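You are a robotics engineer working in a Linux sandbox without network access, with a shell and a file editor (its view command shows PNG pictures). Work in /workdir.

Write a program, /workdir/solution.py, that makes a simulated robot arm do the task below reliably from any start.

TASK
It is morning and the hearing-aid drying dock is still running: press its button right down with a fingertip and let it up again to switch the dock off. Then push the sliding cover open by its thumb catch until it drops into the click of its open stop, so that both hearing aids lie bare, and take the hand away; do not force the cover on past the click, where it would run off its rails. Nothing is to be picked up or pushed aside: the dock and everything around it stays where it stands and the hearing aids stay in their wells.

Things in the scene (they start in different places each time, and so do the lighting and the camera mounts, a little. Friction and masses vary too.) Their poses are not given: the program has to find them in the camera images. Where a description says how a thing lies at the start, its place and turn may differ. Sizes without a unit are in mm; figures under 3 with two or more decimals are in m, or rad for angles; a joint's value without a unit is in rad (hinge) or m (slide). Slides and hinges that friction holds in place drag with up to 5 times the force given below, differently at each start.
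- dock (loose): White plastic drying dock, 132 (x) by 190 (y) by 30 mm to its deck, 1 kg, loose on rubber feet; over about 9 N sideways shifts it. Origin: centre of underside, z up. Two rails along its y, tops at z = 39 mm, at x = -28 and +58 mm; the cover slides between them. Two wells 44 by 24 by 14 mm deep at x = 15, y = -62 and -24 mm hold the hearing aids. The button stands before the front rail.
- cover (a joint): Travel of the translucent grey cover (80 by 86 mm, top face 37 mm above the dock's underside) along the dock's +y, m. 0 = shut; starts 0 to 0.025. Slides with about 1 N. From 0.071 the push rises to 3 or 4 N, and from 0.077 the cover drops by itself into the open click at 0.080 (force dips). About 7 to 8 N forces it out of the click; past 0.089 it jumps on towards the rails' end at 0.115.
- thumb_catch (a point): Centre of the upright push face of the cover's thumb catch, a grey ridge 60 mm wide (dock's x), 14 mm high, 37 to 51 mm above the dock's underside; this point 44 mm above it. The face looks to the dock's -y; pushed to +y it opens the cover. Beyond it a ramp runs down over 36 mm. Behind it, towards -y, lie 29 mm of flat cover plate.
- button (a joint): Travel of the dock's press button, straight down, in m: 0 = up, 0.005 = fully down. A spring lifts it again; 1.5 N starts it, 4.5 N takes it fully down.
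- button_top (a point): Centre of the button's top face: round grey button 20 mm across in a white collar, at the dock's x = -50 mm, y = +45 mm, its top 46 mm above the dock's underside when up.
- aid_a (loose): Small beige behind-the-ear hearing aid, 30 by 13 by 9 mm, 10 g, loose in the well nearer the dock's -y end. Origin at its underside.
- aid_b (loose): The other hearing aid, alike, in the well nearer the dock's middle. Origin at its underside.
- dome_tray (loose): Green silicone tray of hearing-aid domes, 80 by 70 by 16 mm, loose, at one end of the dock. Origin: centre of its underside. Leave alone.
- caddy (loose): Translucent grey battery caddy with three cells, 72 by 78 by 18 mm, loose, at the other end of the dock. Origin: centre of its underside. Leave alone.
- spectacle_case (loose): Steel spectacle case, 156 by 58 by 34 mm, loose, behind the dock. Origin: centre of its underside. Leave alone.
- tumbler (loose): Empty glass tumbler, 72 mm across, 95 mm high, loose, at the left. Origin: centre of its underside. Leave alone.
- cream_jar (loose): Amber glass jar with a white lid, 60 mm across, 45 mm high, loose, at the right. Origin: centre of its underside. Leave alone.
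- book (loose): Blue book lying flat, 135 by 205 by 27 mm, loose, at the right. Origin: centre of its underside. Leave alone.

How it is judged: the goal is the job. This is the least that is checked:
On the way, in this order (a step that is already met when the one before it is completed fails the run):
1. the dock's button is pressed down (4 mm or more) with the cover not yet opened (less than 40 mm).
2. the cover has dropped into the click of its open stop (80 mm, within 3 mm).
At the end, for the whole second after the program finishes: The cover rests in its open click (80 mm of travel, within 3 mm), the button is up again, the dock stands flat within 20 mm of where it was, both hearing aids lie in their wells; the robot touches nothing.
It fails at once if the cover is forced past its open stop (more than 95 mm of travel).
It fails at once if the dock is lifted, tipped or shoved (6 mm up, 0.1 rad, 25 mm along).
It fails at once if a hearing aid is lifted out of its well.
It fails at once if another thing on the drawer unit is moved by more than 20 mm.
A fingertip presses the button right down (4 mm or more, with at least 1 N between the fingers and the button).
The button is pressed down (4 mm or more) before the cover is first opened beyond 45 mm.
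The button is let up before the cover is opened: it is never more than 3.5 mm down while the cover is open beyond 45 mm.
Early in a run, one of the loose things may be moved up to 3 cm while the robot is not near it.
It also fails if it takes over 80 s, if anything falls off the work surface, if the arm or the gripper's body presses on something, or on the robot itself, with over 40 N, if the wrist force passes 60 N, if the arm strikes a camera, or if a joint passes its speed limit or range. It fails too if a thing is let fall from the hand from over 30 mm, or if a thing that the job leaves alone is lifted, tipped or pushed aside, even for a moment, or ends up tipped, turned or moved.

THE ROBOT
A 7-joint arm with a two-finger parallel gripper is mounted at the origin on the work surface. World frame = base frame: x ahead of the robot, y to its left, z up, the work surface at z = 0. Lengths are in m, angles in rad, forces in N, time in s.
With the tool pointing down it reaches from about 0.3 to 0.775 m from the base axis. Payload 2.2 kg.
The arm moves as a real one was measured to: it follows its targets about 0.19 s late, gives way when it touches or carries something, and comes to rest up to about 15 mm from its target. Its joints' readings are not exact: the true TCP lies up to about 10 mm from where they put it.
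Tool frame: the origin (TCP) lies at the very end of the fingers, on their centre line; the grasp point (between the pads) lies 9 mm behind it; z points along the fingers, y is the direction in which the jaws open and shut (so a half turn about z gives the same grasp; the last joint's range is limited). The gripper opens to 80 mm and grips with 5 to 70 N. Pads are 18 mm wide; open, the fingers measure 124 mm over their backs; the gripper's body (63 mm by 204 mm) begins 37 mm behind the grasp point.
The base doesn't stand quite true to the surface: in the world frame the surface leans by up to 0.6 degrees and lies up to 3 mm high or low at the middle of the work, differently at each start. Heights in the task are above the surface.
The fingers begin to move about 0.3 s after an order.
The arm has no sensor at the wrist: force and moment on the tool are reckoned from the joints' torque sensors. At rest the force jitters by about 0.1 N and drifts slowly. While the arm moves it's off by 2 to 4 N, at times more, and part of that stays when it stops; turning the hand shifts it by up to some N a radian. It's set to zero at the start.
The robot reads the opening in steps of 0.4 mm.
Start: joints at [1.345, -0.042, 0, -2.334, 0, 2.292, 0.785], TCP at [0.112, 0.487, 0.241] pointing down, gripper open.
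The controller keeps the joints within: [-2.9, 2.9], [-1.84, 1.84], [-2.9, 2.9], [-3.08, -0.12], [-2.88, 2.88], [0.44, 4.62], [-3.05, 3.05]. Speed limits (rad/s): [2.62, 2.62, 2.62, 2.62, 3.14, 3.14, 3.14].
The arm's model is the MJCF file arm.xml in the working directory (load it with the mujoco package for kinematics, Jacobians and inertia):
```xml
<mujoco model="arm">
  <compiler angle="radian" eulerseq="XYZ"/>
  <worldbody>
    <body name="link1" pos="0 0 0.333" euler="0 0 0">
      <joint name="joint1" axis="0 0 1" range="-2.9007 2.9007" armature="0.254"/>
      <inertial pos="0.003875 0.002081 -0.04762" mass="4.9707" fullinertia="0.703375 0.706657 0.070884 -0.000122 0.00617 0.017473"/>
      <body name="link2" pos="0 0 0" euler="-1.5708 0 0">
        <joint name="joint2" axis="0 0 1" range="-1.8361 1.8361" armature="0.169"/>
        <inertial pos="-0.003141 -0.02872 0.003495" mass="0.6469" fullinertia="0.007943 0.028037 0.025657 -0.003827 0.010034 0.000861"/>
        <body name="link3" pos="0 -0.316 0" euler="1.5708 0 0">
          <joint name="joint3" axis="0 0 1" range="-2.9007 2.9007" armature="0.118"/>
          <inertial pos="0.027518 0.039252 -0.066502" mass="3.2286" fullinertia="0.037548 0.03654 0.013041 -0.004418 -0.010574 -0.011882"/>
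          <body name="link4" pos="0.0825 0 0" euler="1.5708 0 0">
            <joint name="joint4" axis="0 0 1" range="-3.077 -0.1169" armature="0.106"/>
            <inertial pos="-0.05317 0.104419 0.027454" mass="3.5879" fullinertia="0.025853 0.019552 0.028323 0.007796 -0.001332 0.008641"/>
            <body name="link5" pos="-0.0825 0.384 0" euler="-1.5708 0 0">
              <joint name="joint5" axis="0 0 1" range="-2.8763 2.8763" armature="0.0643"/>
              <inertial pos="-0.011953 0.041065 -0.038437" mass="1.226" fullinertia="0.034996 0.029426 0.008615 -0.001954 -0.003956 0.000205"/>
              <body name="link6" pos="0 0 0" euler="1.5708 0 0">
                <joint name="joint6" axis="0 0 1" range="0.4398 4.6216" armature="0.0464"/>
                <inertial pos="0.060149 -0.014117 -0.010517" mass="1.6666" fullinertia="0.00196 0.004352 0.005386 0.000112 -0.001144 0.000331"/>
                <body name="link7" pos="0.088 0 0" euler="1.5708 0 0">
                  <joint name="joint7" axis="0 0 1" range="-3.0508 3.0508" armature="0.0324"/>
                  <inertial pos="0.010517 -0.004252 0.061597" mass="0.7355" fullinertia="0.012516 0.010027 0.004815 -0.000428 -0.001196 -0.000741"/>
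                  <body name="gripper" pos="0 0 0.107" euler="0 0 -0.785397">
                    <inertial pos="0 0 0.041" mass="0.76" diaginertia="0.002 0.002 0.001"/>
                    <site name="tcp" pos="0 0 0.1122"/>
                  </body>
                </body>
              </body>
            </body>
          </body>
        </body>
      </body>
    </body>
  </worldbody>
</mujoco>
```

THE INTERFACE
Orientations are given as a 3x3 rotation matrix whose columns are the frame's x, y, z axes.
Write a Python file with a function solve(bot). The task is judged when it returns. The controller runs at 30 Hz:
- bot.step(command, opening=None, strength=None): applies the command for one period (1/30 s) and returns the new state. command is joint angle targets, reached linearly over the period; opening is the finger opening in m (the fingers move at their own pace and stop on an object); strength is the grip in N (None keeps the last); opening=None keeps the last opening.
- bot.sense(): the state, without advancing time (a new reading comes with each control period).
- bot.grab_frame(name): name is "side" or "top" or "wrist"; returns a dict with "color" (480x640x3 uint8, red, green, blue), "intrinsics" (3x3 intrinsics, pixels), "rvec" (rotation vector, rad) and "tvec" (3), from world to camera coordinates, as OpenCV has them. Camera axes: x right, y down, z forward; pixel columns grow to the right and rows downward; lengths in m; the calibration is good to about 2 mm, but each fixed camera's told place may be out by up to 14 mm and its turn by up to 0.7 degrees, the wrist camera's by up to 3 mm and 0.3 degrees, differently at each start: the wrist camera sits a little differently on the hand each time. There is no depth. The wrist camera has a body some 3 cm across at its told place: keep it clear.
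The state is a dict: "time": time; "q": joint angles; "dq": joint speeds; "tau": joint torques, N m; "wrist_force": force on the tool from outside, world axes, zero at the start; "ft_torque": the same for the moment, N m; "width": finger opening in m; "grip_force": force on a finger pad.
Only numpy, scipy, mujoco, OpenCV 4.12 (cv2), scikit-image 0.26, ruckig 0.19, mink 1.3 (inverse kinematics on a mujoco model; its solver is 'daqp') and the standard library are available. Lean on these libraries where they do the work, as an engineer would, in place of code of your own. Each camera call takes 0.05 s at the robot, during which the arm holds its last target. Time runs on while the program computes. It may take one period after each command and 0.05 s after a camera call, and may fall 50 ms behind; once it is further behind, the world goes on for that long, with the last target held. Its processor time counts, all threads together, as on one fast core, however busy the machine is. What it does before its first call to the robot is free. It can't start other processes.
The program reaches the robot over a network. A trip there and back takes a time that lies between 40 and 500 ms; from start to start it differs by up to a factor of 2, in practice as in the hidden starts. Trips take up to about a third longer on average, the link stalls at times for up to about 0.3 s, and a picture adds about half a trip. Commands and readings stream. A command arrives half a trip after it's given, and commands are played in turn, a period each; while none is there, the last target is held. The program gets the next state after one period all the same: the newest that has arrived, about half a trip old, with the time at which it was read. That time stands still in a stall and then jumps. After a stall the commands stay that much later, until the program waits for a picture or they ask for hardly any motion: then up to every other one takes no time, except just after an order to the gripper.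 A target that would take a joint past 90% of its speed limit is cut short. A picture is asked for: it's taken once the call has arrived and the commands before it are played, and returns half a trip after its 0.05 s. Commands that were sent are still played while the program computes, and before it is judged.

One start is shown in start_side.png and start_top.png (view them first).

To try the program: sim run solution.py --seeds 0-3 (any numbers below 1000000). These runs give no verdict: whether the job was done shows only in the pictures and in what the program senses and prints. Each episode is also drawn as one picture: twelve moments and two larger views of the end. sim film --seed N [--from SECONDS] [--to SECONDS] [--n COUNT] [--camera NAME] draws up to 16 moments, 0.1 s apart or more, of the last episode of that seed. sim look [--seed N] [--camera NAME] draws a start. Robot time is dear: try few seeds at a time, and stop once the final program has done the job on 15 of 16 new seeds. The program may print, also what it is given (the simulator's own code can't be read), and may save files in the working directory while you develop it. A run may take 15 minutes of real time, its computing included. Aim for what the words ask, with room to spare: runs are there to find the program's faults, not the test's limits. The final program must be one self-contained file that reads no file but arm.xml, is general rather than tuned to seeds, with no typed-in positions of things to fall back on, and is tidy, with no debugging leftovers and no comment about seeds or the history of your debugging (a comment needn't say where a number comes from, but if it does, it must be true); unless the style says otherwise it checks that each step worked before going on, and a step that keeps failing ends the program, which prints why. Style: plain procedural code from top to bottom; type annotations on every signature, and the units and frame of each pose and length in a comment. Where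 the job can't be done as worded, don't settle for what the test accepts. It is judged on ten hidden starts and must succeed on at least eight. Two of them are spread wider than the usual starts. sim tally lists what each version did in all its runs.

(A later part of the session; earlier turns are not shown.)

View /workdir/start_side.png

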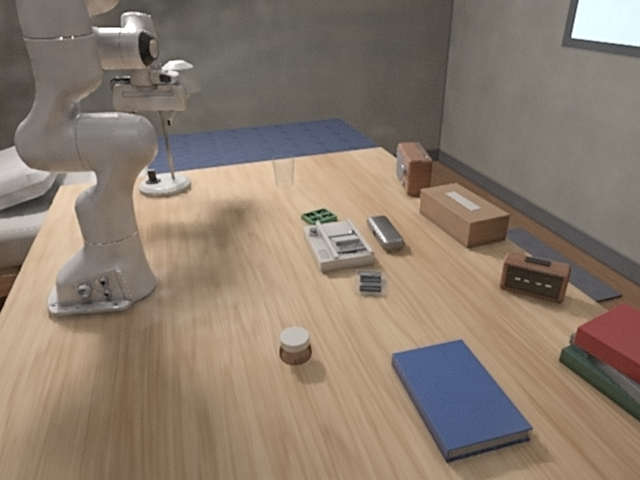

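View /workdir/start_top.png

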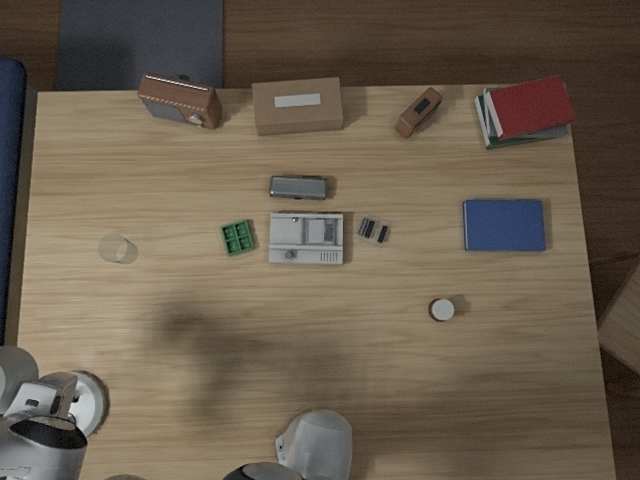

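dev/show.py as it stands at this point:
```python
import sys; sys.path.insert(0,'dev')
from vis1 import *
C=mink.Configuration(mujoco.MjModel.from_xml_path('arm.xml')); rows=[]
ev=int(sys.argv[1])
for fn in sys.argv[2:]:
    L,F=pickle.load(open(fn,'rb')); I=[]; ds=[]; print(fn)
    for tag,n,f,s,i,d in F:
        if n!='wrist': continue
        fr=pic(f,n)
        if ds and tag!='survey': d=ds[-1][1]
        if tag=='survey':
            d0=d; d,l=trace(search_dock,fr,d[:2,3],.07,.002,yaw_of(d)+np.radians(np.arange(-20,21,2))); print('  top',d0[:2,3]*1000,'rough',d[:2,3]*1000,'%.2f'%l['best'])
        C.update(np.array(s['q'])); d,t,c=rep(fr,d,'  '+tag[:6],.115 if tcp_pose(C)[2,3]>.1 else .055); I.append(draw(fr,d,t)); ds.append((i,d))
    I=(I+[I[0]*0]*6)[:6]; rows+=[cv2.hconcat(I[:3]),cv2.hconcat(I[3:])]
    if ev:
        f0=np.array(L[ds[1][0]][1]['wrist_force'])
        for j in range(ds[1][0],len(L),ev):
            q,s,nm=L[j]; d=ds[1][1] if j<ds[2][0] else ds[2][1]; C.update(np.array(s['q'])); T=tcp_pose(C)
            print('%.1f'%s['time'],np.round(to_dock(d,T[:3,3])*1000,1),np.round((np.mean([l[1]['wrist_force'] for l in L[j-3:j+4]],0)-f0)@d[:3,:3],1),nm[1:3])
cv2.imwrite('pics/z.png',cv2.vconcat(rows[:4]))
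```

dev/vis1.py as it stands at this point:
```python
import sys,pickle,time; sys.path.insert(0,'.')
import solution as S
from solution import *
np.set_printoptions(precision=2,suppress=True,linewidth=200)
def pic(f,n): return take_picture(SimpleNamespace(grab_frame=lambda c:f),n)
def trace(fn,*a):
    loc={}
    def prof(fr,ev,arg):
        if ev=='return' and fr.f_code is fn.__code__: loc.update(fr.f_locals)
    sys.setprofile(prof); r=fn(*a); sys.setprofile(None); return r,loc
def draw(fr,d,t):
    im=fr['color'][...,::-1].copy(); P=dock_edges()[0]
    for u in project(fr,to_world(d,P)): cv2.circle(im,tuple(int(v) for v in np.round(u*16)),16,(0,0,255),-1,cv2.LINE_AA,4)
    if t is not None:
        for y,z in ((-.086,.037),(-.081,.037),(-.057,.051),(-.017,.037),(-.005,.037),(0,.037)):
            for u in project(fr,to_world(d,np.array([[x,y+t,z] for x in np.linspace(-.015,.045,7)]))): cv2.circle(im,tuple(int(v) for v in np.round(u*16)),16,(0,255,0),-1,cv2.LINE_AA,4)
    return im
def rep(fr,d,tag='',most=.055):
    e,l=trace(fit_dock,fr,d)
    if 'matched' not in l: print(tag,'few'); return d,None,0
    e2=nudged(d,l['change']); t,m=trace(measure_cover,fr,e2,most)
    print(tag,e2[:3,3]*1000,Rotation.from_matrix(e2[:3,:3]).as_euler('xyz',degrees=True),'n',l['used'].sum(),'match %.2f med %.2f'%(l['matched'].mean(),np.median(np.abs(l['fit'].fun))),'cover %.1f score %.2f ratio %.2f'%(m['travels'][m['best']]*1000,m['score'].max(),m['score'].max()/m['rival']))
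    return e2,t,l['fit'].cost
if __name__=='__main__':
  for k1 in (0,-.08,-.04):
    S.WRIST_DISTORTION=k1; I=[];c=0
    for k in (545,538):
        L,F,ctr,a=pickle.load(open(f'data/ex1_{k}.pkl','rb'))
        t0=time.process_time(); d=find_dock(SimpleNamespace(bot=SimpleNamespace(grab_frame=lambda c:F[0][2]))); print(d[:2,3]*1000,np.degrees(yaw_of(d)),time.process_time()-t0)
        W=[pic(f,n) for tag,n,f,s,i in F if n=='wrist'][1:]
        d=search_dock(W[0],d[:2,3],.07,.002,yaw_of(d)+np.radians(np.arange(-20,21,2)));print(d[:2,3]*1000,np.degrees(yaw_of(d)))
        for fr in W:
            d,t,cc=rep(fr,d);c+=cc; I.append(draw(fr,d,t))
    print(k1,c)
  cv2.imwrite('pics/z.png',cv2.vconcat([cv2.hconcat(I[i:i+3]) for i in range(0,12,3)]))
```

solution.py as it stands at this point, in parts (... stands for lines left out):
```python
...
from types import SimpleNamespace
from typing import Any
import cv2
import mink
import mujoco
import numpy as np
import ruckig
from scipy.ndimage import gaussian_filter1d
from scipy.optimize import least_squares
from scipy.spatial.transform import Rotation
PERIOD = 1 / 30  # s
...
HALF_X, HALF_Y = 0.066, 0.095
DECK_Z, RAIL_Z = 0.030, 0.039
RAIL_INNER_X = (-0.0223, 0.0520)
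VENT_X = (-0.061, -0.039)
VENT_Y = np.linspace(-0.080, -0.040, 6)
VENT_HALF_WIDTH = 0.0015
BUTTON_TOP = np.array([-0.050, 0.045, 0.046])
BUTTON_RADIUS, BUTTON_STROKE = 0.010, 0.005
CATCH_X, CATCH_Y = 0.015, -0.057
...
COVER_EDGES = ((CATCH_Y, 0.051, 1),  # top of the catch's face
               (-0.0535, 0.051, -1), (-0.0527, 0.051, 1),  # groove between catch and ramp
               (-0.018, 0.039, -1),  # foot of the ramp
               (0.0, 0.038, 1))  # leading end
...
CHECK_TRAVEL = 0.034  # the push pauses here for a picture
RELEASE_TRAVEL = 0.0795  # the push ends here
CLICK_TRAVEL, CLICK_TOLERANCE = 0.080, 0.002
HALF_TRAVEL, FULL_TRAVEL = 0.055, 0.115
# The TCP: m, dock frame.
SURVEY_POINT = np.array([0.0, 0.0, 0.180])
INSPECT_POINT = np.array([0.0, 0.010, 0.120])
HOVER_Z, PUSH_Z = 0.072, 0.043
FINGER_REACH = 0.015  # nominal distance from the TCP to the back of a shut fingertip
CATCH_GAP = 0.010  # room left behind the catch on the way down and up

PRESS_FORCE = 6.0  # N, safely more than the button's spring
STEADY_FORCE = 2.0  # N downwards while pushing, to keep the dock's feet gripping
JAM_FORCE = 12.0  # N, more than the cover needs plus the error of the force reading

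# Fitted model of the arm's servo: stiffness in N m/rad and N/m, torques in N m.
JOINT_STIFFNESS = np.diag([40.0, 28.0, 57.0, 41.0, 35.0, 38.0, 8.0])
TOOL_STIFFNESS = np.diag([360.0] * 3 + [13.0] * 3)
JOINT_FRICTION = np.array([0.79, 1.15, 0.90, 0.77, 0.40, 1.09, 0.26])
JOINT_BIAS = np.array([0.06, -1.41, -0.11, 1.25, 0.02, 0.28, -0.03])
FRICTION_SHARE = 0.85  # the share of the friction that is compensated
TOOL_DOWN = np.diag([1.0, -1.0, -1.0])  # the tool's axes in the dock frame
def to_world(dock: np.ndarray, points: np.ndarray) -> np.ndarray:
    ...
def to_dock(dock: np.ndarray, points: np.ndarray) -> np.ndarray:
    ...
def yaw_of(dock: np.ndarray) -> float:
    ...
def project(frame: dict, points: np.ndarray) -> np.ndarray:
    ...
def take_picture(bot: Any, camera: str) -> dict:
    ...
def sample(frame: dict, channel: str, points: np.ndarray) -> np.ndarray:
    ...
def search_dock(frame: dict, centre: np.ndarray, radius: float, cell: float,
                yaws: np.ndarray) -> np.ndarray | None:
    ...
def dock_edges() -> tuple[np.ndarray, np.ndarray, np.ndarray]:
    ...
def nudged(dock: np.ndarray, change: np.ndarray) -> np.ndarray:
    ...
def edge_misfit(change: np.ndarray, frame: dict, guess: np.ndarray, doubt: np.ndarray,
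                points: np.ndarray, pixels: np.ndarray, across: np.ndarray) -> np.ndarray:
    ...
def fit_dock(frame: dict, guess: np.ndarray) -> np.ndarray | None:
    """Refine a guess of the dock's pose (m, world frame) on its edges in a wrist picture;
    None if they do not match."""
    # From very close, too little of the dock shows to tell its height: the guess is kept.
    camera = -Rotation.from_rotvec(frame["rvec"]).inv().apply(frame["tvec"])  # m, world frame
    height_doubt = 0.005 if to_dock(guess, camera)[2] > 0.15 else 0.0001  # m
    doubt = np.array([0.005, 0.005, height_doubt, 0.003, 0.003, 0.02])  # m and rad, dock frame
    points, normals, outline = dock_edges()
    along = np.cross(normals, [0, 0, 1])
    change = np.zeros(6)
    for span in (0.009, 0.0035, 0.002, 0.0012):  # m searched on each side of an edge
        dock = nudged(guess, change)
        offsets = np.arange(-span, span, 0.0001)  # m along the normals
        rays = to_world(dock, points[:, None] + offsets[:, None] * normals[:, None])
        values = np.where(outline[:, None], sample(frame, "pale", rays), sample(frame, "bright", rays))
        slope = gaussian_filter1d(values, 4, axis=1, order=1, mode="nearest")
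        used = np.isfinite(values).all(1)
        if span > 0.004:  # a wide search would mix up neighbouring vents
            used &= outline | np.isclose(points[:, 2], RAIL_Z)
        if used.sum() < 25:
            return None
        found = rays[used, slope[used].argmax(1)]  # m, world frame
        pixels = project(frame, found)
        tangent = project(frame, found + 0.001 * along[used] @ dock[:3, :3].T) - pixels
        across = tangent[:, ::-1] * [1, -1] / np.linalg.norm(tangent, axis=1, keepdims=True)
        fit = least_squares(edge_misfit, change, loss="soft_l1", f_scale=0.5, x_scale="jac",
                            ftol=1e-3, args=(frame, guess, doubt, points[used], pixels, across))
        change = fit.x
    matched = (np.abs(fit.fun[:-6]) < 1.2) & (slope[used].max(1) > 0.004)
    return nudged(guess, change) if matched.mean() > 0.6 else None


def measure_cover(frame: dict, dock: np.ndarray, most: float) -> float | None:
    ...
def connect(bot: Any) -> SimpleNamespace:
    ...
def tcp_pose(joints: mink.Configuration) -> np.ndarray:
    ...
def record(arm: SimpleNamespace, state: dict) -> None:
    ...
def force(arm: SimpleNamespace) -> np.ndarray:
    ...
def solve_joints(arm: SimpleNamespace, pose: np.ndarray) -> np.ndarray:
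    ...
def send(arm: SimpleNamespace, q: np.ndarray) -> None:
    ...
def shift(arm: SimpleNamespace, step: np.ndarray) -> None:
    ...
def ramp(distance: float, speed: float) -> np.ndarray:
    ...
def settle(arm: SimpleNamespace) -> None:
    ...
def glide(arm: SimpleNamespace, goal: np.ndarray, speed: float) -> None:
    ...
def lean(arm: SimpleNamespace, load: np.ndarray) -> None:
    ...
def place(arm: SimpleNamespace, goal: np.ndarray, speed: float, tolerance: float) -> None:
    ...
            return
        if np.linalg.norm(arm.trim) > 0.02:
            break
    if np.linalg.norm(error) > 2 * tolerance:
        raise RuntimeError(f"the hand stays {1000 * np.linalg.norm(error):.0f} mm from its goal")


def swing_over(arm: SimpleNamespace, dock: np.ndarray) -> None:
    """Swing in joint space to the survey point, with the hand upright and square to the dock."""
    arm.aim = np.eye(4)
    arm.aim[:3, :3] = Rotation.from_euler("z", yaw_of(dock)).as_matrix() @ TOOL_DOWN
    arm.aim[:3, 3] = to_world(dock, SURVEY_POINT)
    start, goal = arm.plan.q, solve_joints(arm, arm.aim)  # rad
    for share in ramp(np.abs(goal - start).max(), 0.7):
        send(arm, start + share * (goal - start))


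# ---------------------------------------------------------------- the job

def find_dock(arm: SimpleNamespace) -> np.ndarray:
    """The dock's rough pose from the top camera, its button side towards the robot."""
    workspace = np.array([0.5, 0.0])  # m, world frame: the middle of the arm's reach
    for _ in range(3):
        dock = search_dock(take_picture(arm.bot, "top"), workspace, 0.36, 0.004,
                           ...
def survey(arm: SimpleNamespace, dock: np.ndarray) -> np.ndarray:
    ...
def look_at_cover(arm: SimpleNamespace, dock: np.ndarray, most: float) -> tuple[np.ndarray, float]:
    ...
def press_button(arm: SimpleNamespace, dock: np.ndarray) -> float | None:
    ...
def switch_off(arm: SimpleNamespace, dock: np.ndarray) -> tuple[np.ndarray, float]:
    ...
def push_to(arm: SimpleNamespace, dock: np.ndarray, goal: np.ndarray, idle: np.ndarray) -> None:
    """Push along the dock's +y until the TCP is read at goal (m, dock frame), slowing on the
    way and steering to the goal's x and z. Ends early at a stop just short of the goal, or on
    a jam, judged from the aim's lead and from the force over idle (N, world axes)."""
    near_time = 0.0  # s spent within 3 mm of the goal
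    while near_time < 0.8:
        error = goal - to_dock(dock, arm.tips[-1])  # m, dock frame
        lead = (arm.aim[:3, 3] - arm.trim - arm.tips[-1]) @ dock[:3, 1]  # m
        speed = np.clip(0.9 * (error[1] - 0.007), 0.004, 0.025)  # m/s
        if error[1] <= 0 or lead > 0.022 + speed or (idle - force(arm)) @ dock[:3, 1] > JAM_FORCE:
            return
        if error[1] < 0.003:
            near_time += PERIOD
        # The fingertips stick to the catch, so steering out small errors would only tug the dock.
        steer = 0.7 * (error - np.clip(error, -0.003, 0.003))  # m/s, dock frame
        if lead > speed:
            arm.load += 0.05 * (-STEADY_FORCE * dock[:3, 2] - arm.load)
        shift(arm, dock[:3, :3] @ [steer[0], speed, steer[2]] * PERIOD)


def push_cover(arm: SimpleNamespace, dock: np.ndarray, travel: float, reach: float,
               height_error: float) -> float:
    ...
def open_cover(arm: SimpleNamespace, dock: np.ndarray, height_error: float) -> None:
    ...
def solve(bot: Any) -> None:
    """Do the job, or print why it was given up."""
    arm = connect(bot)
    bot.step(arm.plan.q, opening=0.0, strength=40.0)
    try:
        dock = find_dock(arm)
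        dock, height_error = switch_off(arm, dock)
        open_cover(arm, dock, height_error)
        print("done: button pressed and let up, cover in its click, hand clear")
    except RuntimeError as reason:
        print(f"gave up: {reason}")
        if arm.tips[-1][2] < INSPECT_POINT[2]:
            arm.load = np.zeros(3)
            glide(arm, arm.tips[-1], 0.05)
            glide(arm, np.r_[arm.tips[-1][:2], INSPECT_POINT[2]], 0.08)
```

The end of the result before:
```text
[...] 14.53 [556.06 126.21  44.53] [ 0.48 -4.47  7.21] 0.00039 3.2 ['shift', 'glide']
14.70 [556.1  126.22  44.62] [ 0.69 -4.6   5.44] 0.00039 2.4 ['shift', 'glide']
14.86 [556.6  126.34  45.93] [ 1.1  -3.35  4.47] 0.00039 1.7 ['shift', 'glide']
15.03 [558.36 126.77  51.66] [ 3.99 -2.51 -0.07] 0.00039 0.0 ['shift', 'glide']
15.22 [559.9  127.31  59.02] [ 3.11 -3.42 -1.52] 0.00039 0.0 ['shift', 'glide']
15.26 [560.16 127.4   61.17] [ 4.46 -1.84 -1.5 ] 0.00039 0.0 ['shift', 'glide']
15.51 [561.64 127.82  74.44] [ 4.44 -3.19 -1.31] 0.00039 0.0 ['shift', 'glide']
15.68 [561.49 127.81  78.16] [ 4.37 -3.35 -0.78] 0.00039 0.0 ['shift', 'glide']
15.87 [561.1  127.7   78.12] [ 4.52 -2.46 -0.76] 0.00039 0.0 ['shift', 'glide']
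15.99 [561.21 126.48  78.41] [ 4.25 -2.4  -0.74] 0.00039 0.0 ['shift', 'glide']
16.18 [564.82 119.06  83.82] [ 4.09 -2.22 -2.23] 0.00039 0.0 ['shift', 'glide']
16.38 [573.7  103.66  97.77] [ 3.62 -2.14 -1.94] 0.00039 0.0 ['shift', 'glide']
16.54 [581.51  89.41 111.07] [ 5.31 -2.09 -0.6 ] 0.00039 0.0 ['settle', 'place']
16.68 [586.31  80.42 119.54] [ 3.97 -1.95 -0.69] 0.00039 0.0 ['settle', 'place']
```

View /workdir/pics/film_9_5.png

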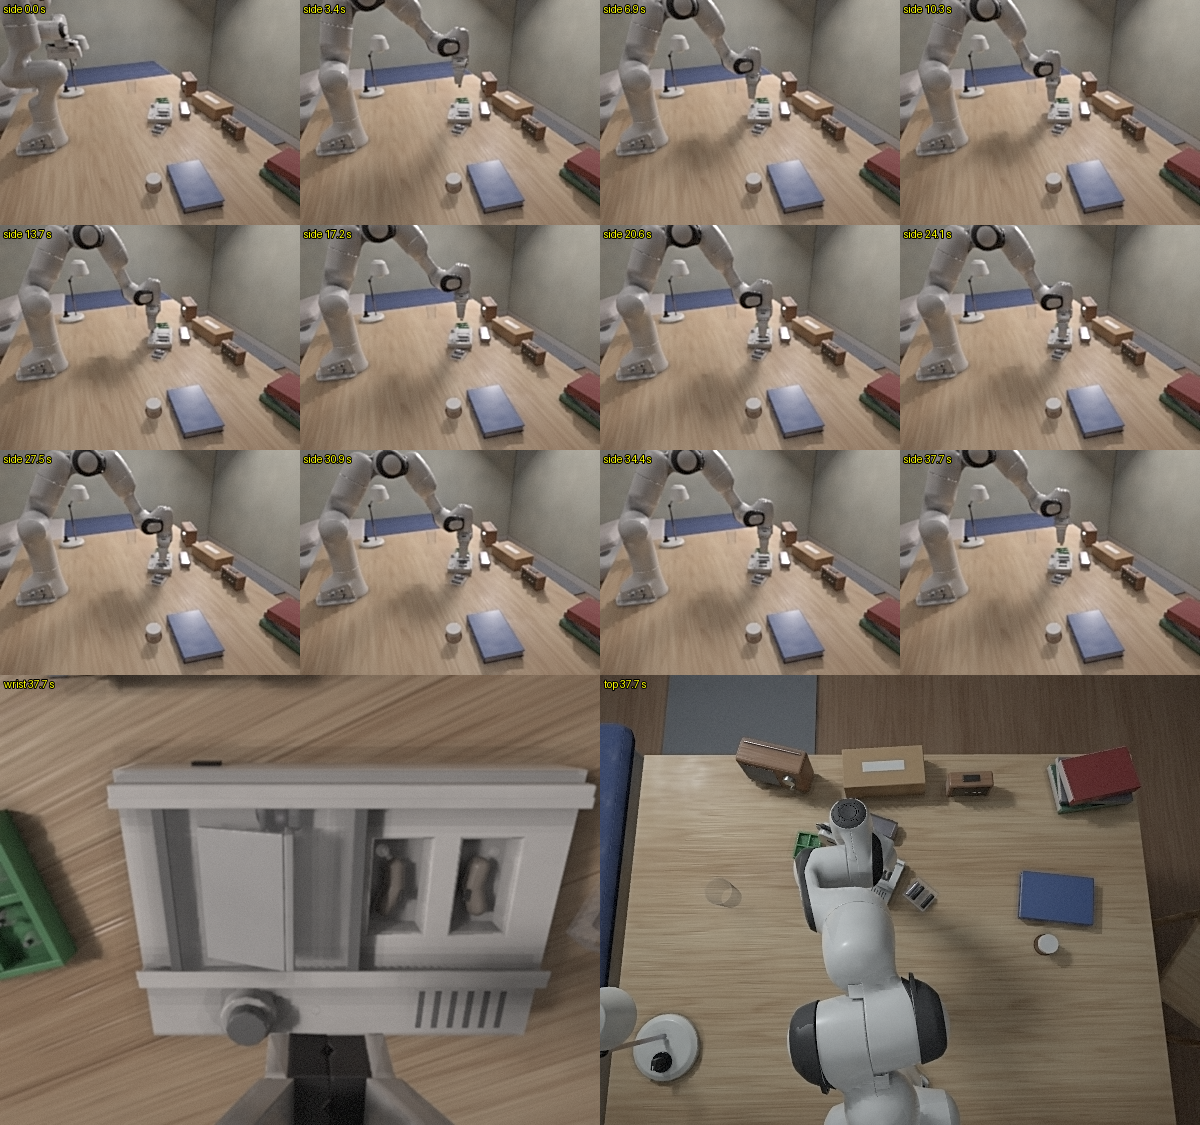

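```bash
cd /workdir; sim film --seed 5 --from 1.1 --to 2.0 --n 9 --camera top; cat > dev/lamp.py <<'EOF'
import pickle,cv2
I=[]
for k in (545,538):
    L,F,ctr,a=pickle.load(open(f'data/ex1_{k}.pkl','rb'))
    I.append(cv2.hconcat([f['color'][...,::-1] for tag,n,f,s,i in F if tag=='a' and n!='wrist']))
cv2.imwrite('pics/z.png',cv2.vconcat(I))
EOF
python dev/lamp.py; cp $(ls -t pics/film* | head -1) pics/y.png
```

View /workdir/pics/y.png

View /workdir/pics/z.png

```text
picture: /workdir/pics/part_0_5.png
```

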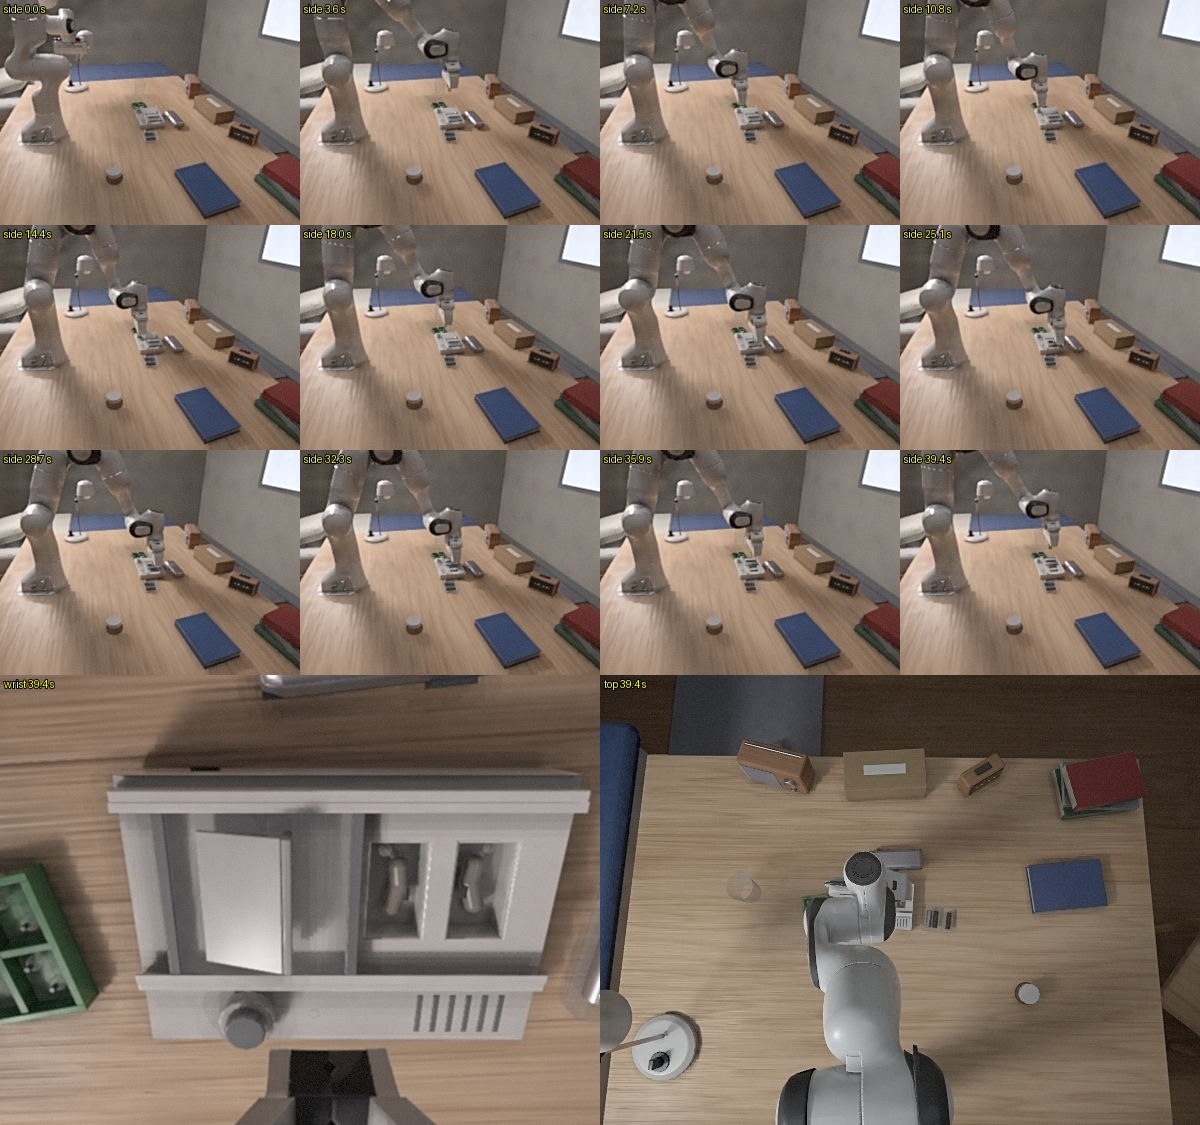

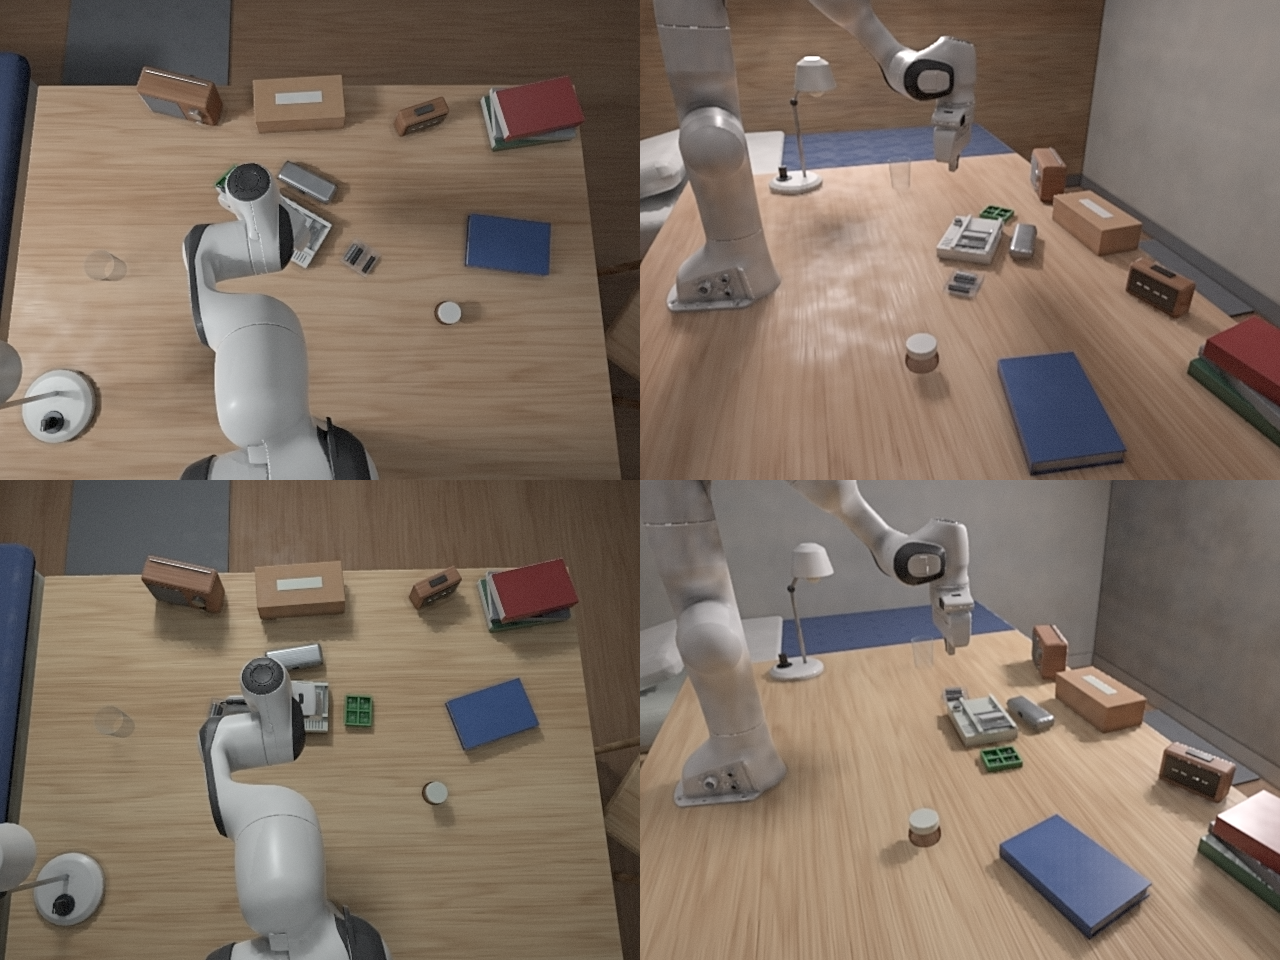

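View /workdir/pics/part_0_5.png

```bash
cd /workdir; cat > dev/lamp.py <<'EOF'
import sys; sys.path.insert(0,'dev')
from vis1 import *
for k,pt,ps in ((545,(-12,371),(176,84)),(538,(1,375),(174,90))):
    L,F,ctr,a=pickle.load(open(f'data/ex1_{k}.pkl','rb'))
    P=[np.array(f['intrinsics'])@np.c_[cv2.Rodrigues(np.array(f['rvec']))[0],f['tvec']] for tag,n,f,s,i in F if tag=='a' and n!='wrist']
    X=cv2.triangulatePoints(P[0],P[1],np.array(pt,float),np.array(ps,float))[:,0]; X=X[:3]/X[3]; print(X*1000)
C=mink.Configuration(mujoco.MjModel.from_xml_path('arm.xml'))
import glob
for fn in glob.glob('data/r_*')+glob.glob('data/old/*'):
    L,F=pickle.load(open(fn,'rb')); o=[]
    for l in L[:70]:
        C.update(np.array(l[1]['q'])); c=to_world(tcp_pose(C),np.array([.085,-.007,-.094])); o.append((np.linalg.norm((c-X)[:2])*1000,l[1]['time'],*(c*1000)))
    print(fn,np.array(o[0]),np.array(min(o)))
EOF
python dev/lamp.py
```

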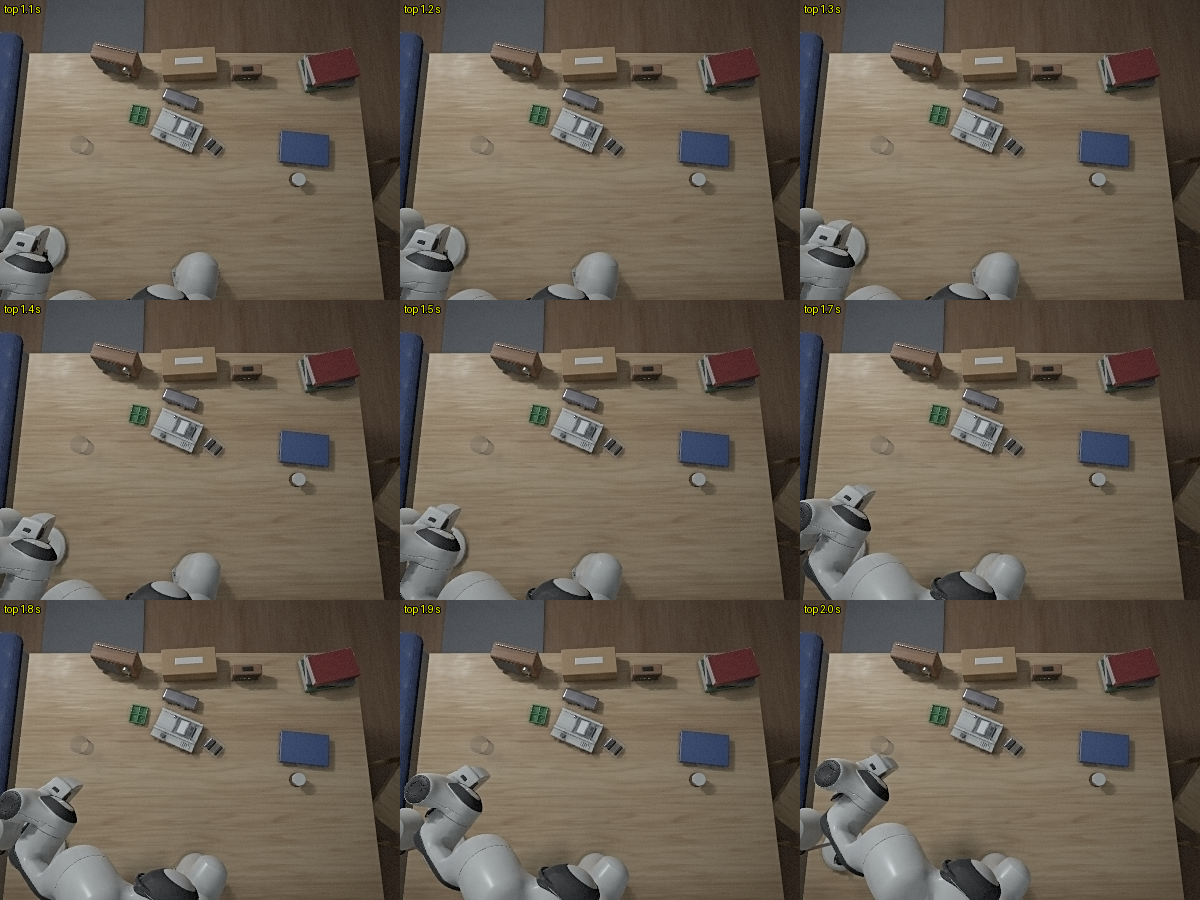

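```text
[210.39 566.25 332.82]
[207.06 595.28 311.25]
data/r_55624.pkl [ 86.73   0.   123.9  570.65 333.61] [ 47.8    1.64 194.42 549.18 329.  ]
data/r_43731.pkl [ 86.74   0.   123.9  570.65 333.61] [ 41.53   1.47 194.22 555.79 330.85]
data/r_53109.pkl [ 86.73   0.   123.9  570.65 333.61] [ 45.73   1.46 187.89 553.76 329.14]
data/old/r_68719.pkl [ 86.73   0.   123.9  570.65 333.61] [ 46.8    1.66 190.77 551.41 329.92]
data/old/r_85656.pkl [ 86.74   0.   123.9  570.65 333.61] [ 46.78   1.19 191.52 551.16 330.65]
data/old/r_53109.pkl [ 86.73   0.   123.9  570.65 333.61] [ 45.73   1.46 187.89 553.76 329.14]
```

```bash
cd /workdir; python - <<'EOF'
s=open('solution.py').read()
def R(a,b):
    global s
    assert s.count(a)==1,a
    s=s.replace(a,b)
a=s.index('def swing_over'); b=s.index('# ---------------------------------------------------------------- the job')
s=s[:a]+'''def swing(arm: SimpleNamespace, goal: np.ndarray) -> None:
    """Move in joint space to the angles goal (rad), without waiting."""
    start = arm.plan.q  # rad
    for share in ramp(np.abs(goal - start).max(), 0.7):
        send(arm, start + share * (goal - start))
    arm.aim = tcp_pose(arm.plan)


def swing_over(arm: SimpleNamespace, dock: np.ndarray) -> None:
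    """Swing to the survey point, with the hand upright and square to the dock."""
    pose = np.eye(4)  # of the TCP: m, world frame
    pose[:3, :3] = Rotation.from_euler("z", yaw_of(dock)).as_matrix() @ TOOL_DOWN
    pose[:3, 3] = to_world(dock, SURVEY_POINT)
    swing(arm, solve_joints(arm, pose))


def face_dock(arm: SimpleNamespace, dock: np.ndarray) -> None:
    """Draw the hand in, clear of the lamp beside the start pose, and turn the arm to the dock."""
    tucked = arm.aim[:3, 3].copy()  # m, world frame
    tucked[:2] *= TUCK_RADIUS / np.linalg.norm(tucked[:2])
    place(arm, tucked, 0.15, 0.015)
    swing(arm, np.r_[np.arctan2(dock[1, 3], dock[0, 3]), arm.plan.q[1:]])


'''+s[b:]
R("\nPRESS_FORCE =","\nTUCK_RADIUS = 0.37  # m from the base axis to the TCP while the arm turns round\nPRESS_FORCE =")
R("        dock = find_dock(arm)\n","        dock = find_dock(arm)\n        face_dock(arm, dock)\n")
R("near_time < 0.8","near_time < 0.55")
R('''    return nudged(guess, change) if matched.mean() > 0.6 else None
''','''    crosswise = np.abs(normals[used, 1]) > 0.5
    for group in (crosswise, ~crosswise):
        if matched[group].sum() < max(8, 0.55 * group.sum()):
            return None
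    return nudged(guess, change)
''')
open('solution.py','w').write(s)
v=open('dev/vis1.py').read()
v=v.replace("m['score'].max()/m['rival']))","m['score'].max()/m['rival']),'rival %.1f'%(m['travels'][m['score']==m['rival']][0]*1000),'groups %.2f %.2f'%(l['matched'][l['crosswise']].mean(),l['matched'][~l['crosswise']].mean()))")
open('dev/vis1.py','w').write(v)
EOF
mv data/r_* data/old; python dev/show.py 0 data/old/*; python dev/fake.py | grep -v '\['
```

```text
data/old/r_43731.pkl
  top [576.  72.] rough [584.  64.] 0.76
  survey [584.45  62.43   4.17] [  0.02  -0.57 -24.44] n 230 match 0.94 med 0.22 cover 16.6 score 0.67 ratio 1.63 rival 21.2 groups 0.91 0.97
  switch [584.31  65.11   4.2 ] [  0.02  -0.47 -24.25] n 108 match 0.89 med 0.27 cover 16.6 score 0.27 ratio 1.29 rival 23.3 groups 0.79 1.00
  look_a [584.37  63.24   3.91] [  0.04  -0.64 -24.41] n 186 match 0.97 med 0.23 cover 16.6 score 0.68 ratio 1.94 rival 69.1 groups 0.99 0.95
  look_a [584.12  64.68   3.89] [  0.03  -0.63 -24.17] n 48 match 0.92 med 0.30 cover 34.8 score 0.92 ratio 1.27 rival 4.2 groups 0.88 0.95
  look_a [584.43  63.22   3.94] [  0.13  -0.66 -24.34] n 185 match 0.98 med 0.26 cover 79.5 score 0.77 ratio 1.76 rival 44.6 groups 0.98 0.99
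data/old/r_53109.pkl
  top [516.  96.] rough [528.  88.] 0.77
  survey [529.74  88.03   5.63] [-0.31 -0.03  4.88] n 230 match 0.94 med 0.23 cover 4.9 score 0.74 ratio 2.34 rival 41.7 groups 0.93 0.95
  switch [529.52  90.55   5.23] [-0.47 -0.06  5.19] n 110 match 0.88 med 0.30 cover 4.9 score 0.37 ratio 1.18 rival 46.2 groups 0.81 0.96
  look_a [529.8   88.55   5.36] [-0.57 -0.07  5.  ] n 187 match 0.99 med 0.23 cover 4.6 score 0.80 ratio 2.36 rival 57.8 groups 0.99 0.99
  look_a [528.92  89.24   5.35] [-0.59 -0.04  5.37] n 48 match 0.90 med 0.34 cover 35.9 score 0.96 ratio 1.58 rival 9.4 groups 0.92 0.86
  look_a [529.79  88.51   5.4 ] [-0.55 -0.06  5.09] n 187 match 0.98 med 0.24 cover 79.4 score 0.83 ratio 2.00 rival 44.4 groups 0.98 0.99
data/old/r_55624.pkl
  top [488.  28.] rough [492.  26.] 0.66
  survey [494.97  25.28   9.52] [-0.37 -0.04 -3.17] n 230 match 0.95 med 0.24 cover 8.1 score 0.69 ratio 1.90 rival 12.9 groups 0.94 0.97
  switch [495.07  27.75   9.4 ] [-0.36  0.05 -2.91] n 110 match 0.84 med 0.28 cover 20.8 score 0.24 ratio 1.13 rival 53.0 groups 0.78 0.90
  look_a [495.06  25.86   9.47] [-0.34 -0.04 -3.08] n 187 match 0.98 med 0.23 cover 8.3 score 0.79 ratio 1.92 rival 45.6 groups 0.97 0.99
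  look_a [494.35  26.57   9.46] [-0.41  0.08 -2.87] n 45 match 0.89 med 0.16 cover 35.6 score 1.01 ratio 1.67 rival 9.5 groups 0.92 0.86
  look_a [494.99  25.8    9.46] [-0.17 -0.02 -3.04] n 189 match 0.96 med 0.24 cover 79.5 score 0.82 ratio 1.80 rival 44.6 groups 0.95 0.99
data/old/r_68719.pkl
  top [504. -24.] rough [506. -22.] 0.75
  survey [507.73 -21.89   4.04] [-0.89 -0.67 28.2 ] n 230 match 0.97 med 0.23 cover 4.5 score 0.77 ratio 2.25 rival -0.1 groups 0.94 1.00
  switch [507.61 -19.03   3.55] [-0.89 -0.68 28.41] n 116 match 0.84 med 0.30 cover 4.8 score 0.34 ratio 1.15 rival 46.1 groups 0.83 0.84
  look_a [507.07 -21.81   2.79] [-0.93 -0.53 28.46] n 70 match 0.94 med 0.06 cover 4.6 score 0.98 ratio 2.26 rival 47.3 groups 0.89 0.98
  look_a [507.47 -21.24   2.79] [-0.85 -0.65 28.5 ] n 43 match 1.00 med 0.35 cover 38.9 score 1.01 ratio 1.74 rival 5.4 groups 1.00 1.00
  look_a [507.94 -20.86   3.86] [-0.84 -0.69 28.32] n 189 match 0.98 med 0.21 cover 78.6 score 0.81 ratio 2.08 rival 43.9 groups 0.96 1.00
data/old/r_85656.pkl
  top [ 484. -112.] rough [ 472. -120.] 0.80
  survey [ 473.4  -121.65    3.71] [ -0.07  -0.39 -55.75] n 230 match 0.94 med 0.35 cover 10.0 score 0.73 ratio 2.36 rival 5.2 groups 0.93 0.95
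  switch [ 474.41 -119.18    3.61] [ -0.1   -0.13 -55.52] n 108 match 0.88 med 0.31 cover 22.4 score 0.30 ratio 1.04 rival 50.8 groups 0.78 1.00
  look_a [ 472.51 -119.13    2.55] [ -0.1   -0.1  -55.47] n 69 match 0.96 med 0.05 cover 9.9 score 0.91 ratio 2.09 rival 52.4 groups 0.92 0.98
  look_a [ 472.76 -118.96    2.55] [ -0.09  -0.11 -55.44] n 48 match 0.88 med 0.09 cover 38.0 score 1.01 ratio 1.92 rival 11.3 groups 0.85 0.91
  look_a [ 472.78 -118.96    2.54] [ -0.08  -0.12 -55.46] n 48 match 0.88 med 0.10 cover 38.0 score 1.02 ratio 1.87 rival 4.1 groups 0.85 0.91
  look_a [ 472.76 -118.95    2.54] [ -0.08  -0.12 -55.47] n 48 match 0.88 med 0.26 cover 38.1 score 1.02 ratio 1.91 rival 4.3 groups 0.85 0.91
button: firm stop at 8.1 N, -0.2 mm from the height seen
cover: starts at 10.0 mm
cover: sliding, at 35.4 mm, catch 14.9 mm ahead of the TCP
cover: rests at 79.8 mm; dock seen 0.0 mm from its place before the push
done: button pressed and let up, cover in its click, hand clear
39.06666666666701 80.19404589393518 1.233060959
button: firm stop at 6.7 N, -0.1 mm from the height seen
cover: starts at 10.0 mm
cover: sliding, at 35.5 mm, catch 14.5 mm ahead of the TCP
cover: rests at 79.8 mm; dock seen 0.0 mm from its place before the push
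done: button pressed and let up, cover in its click, hand clear
41.266666666666886 79.81811784960409 1.3331818600000003
button: firm stop at 7.5 N, -0.2 mm from the height seen
cover: starts at 10.0 mm
cover: sliding, at 34.7 mm, catch 14.9 mm ahead of the TCP
cover: rests at 79.8 mm; dock seen 0.0 mm from its place before the push
done: button pressed and let up, cover in its click, hand clear
39.56666666666698 79.8485783800806 1.33781039
```

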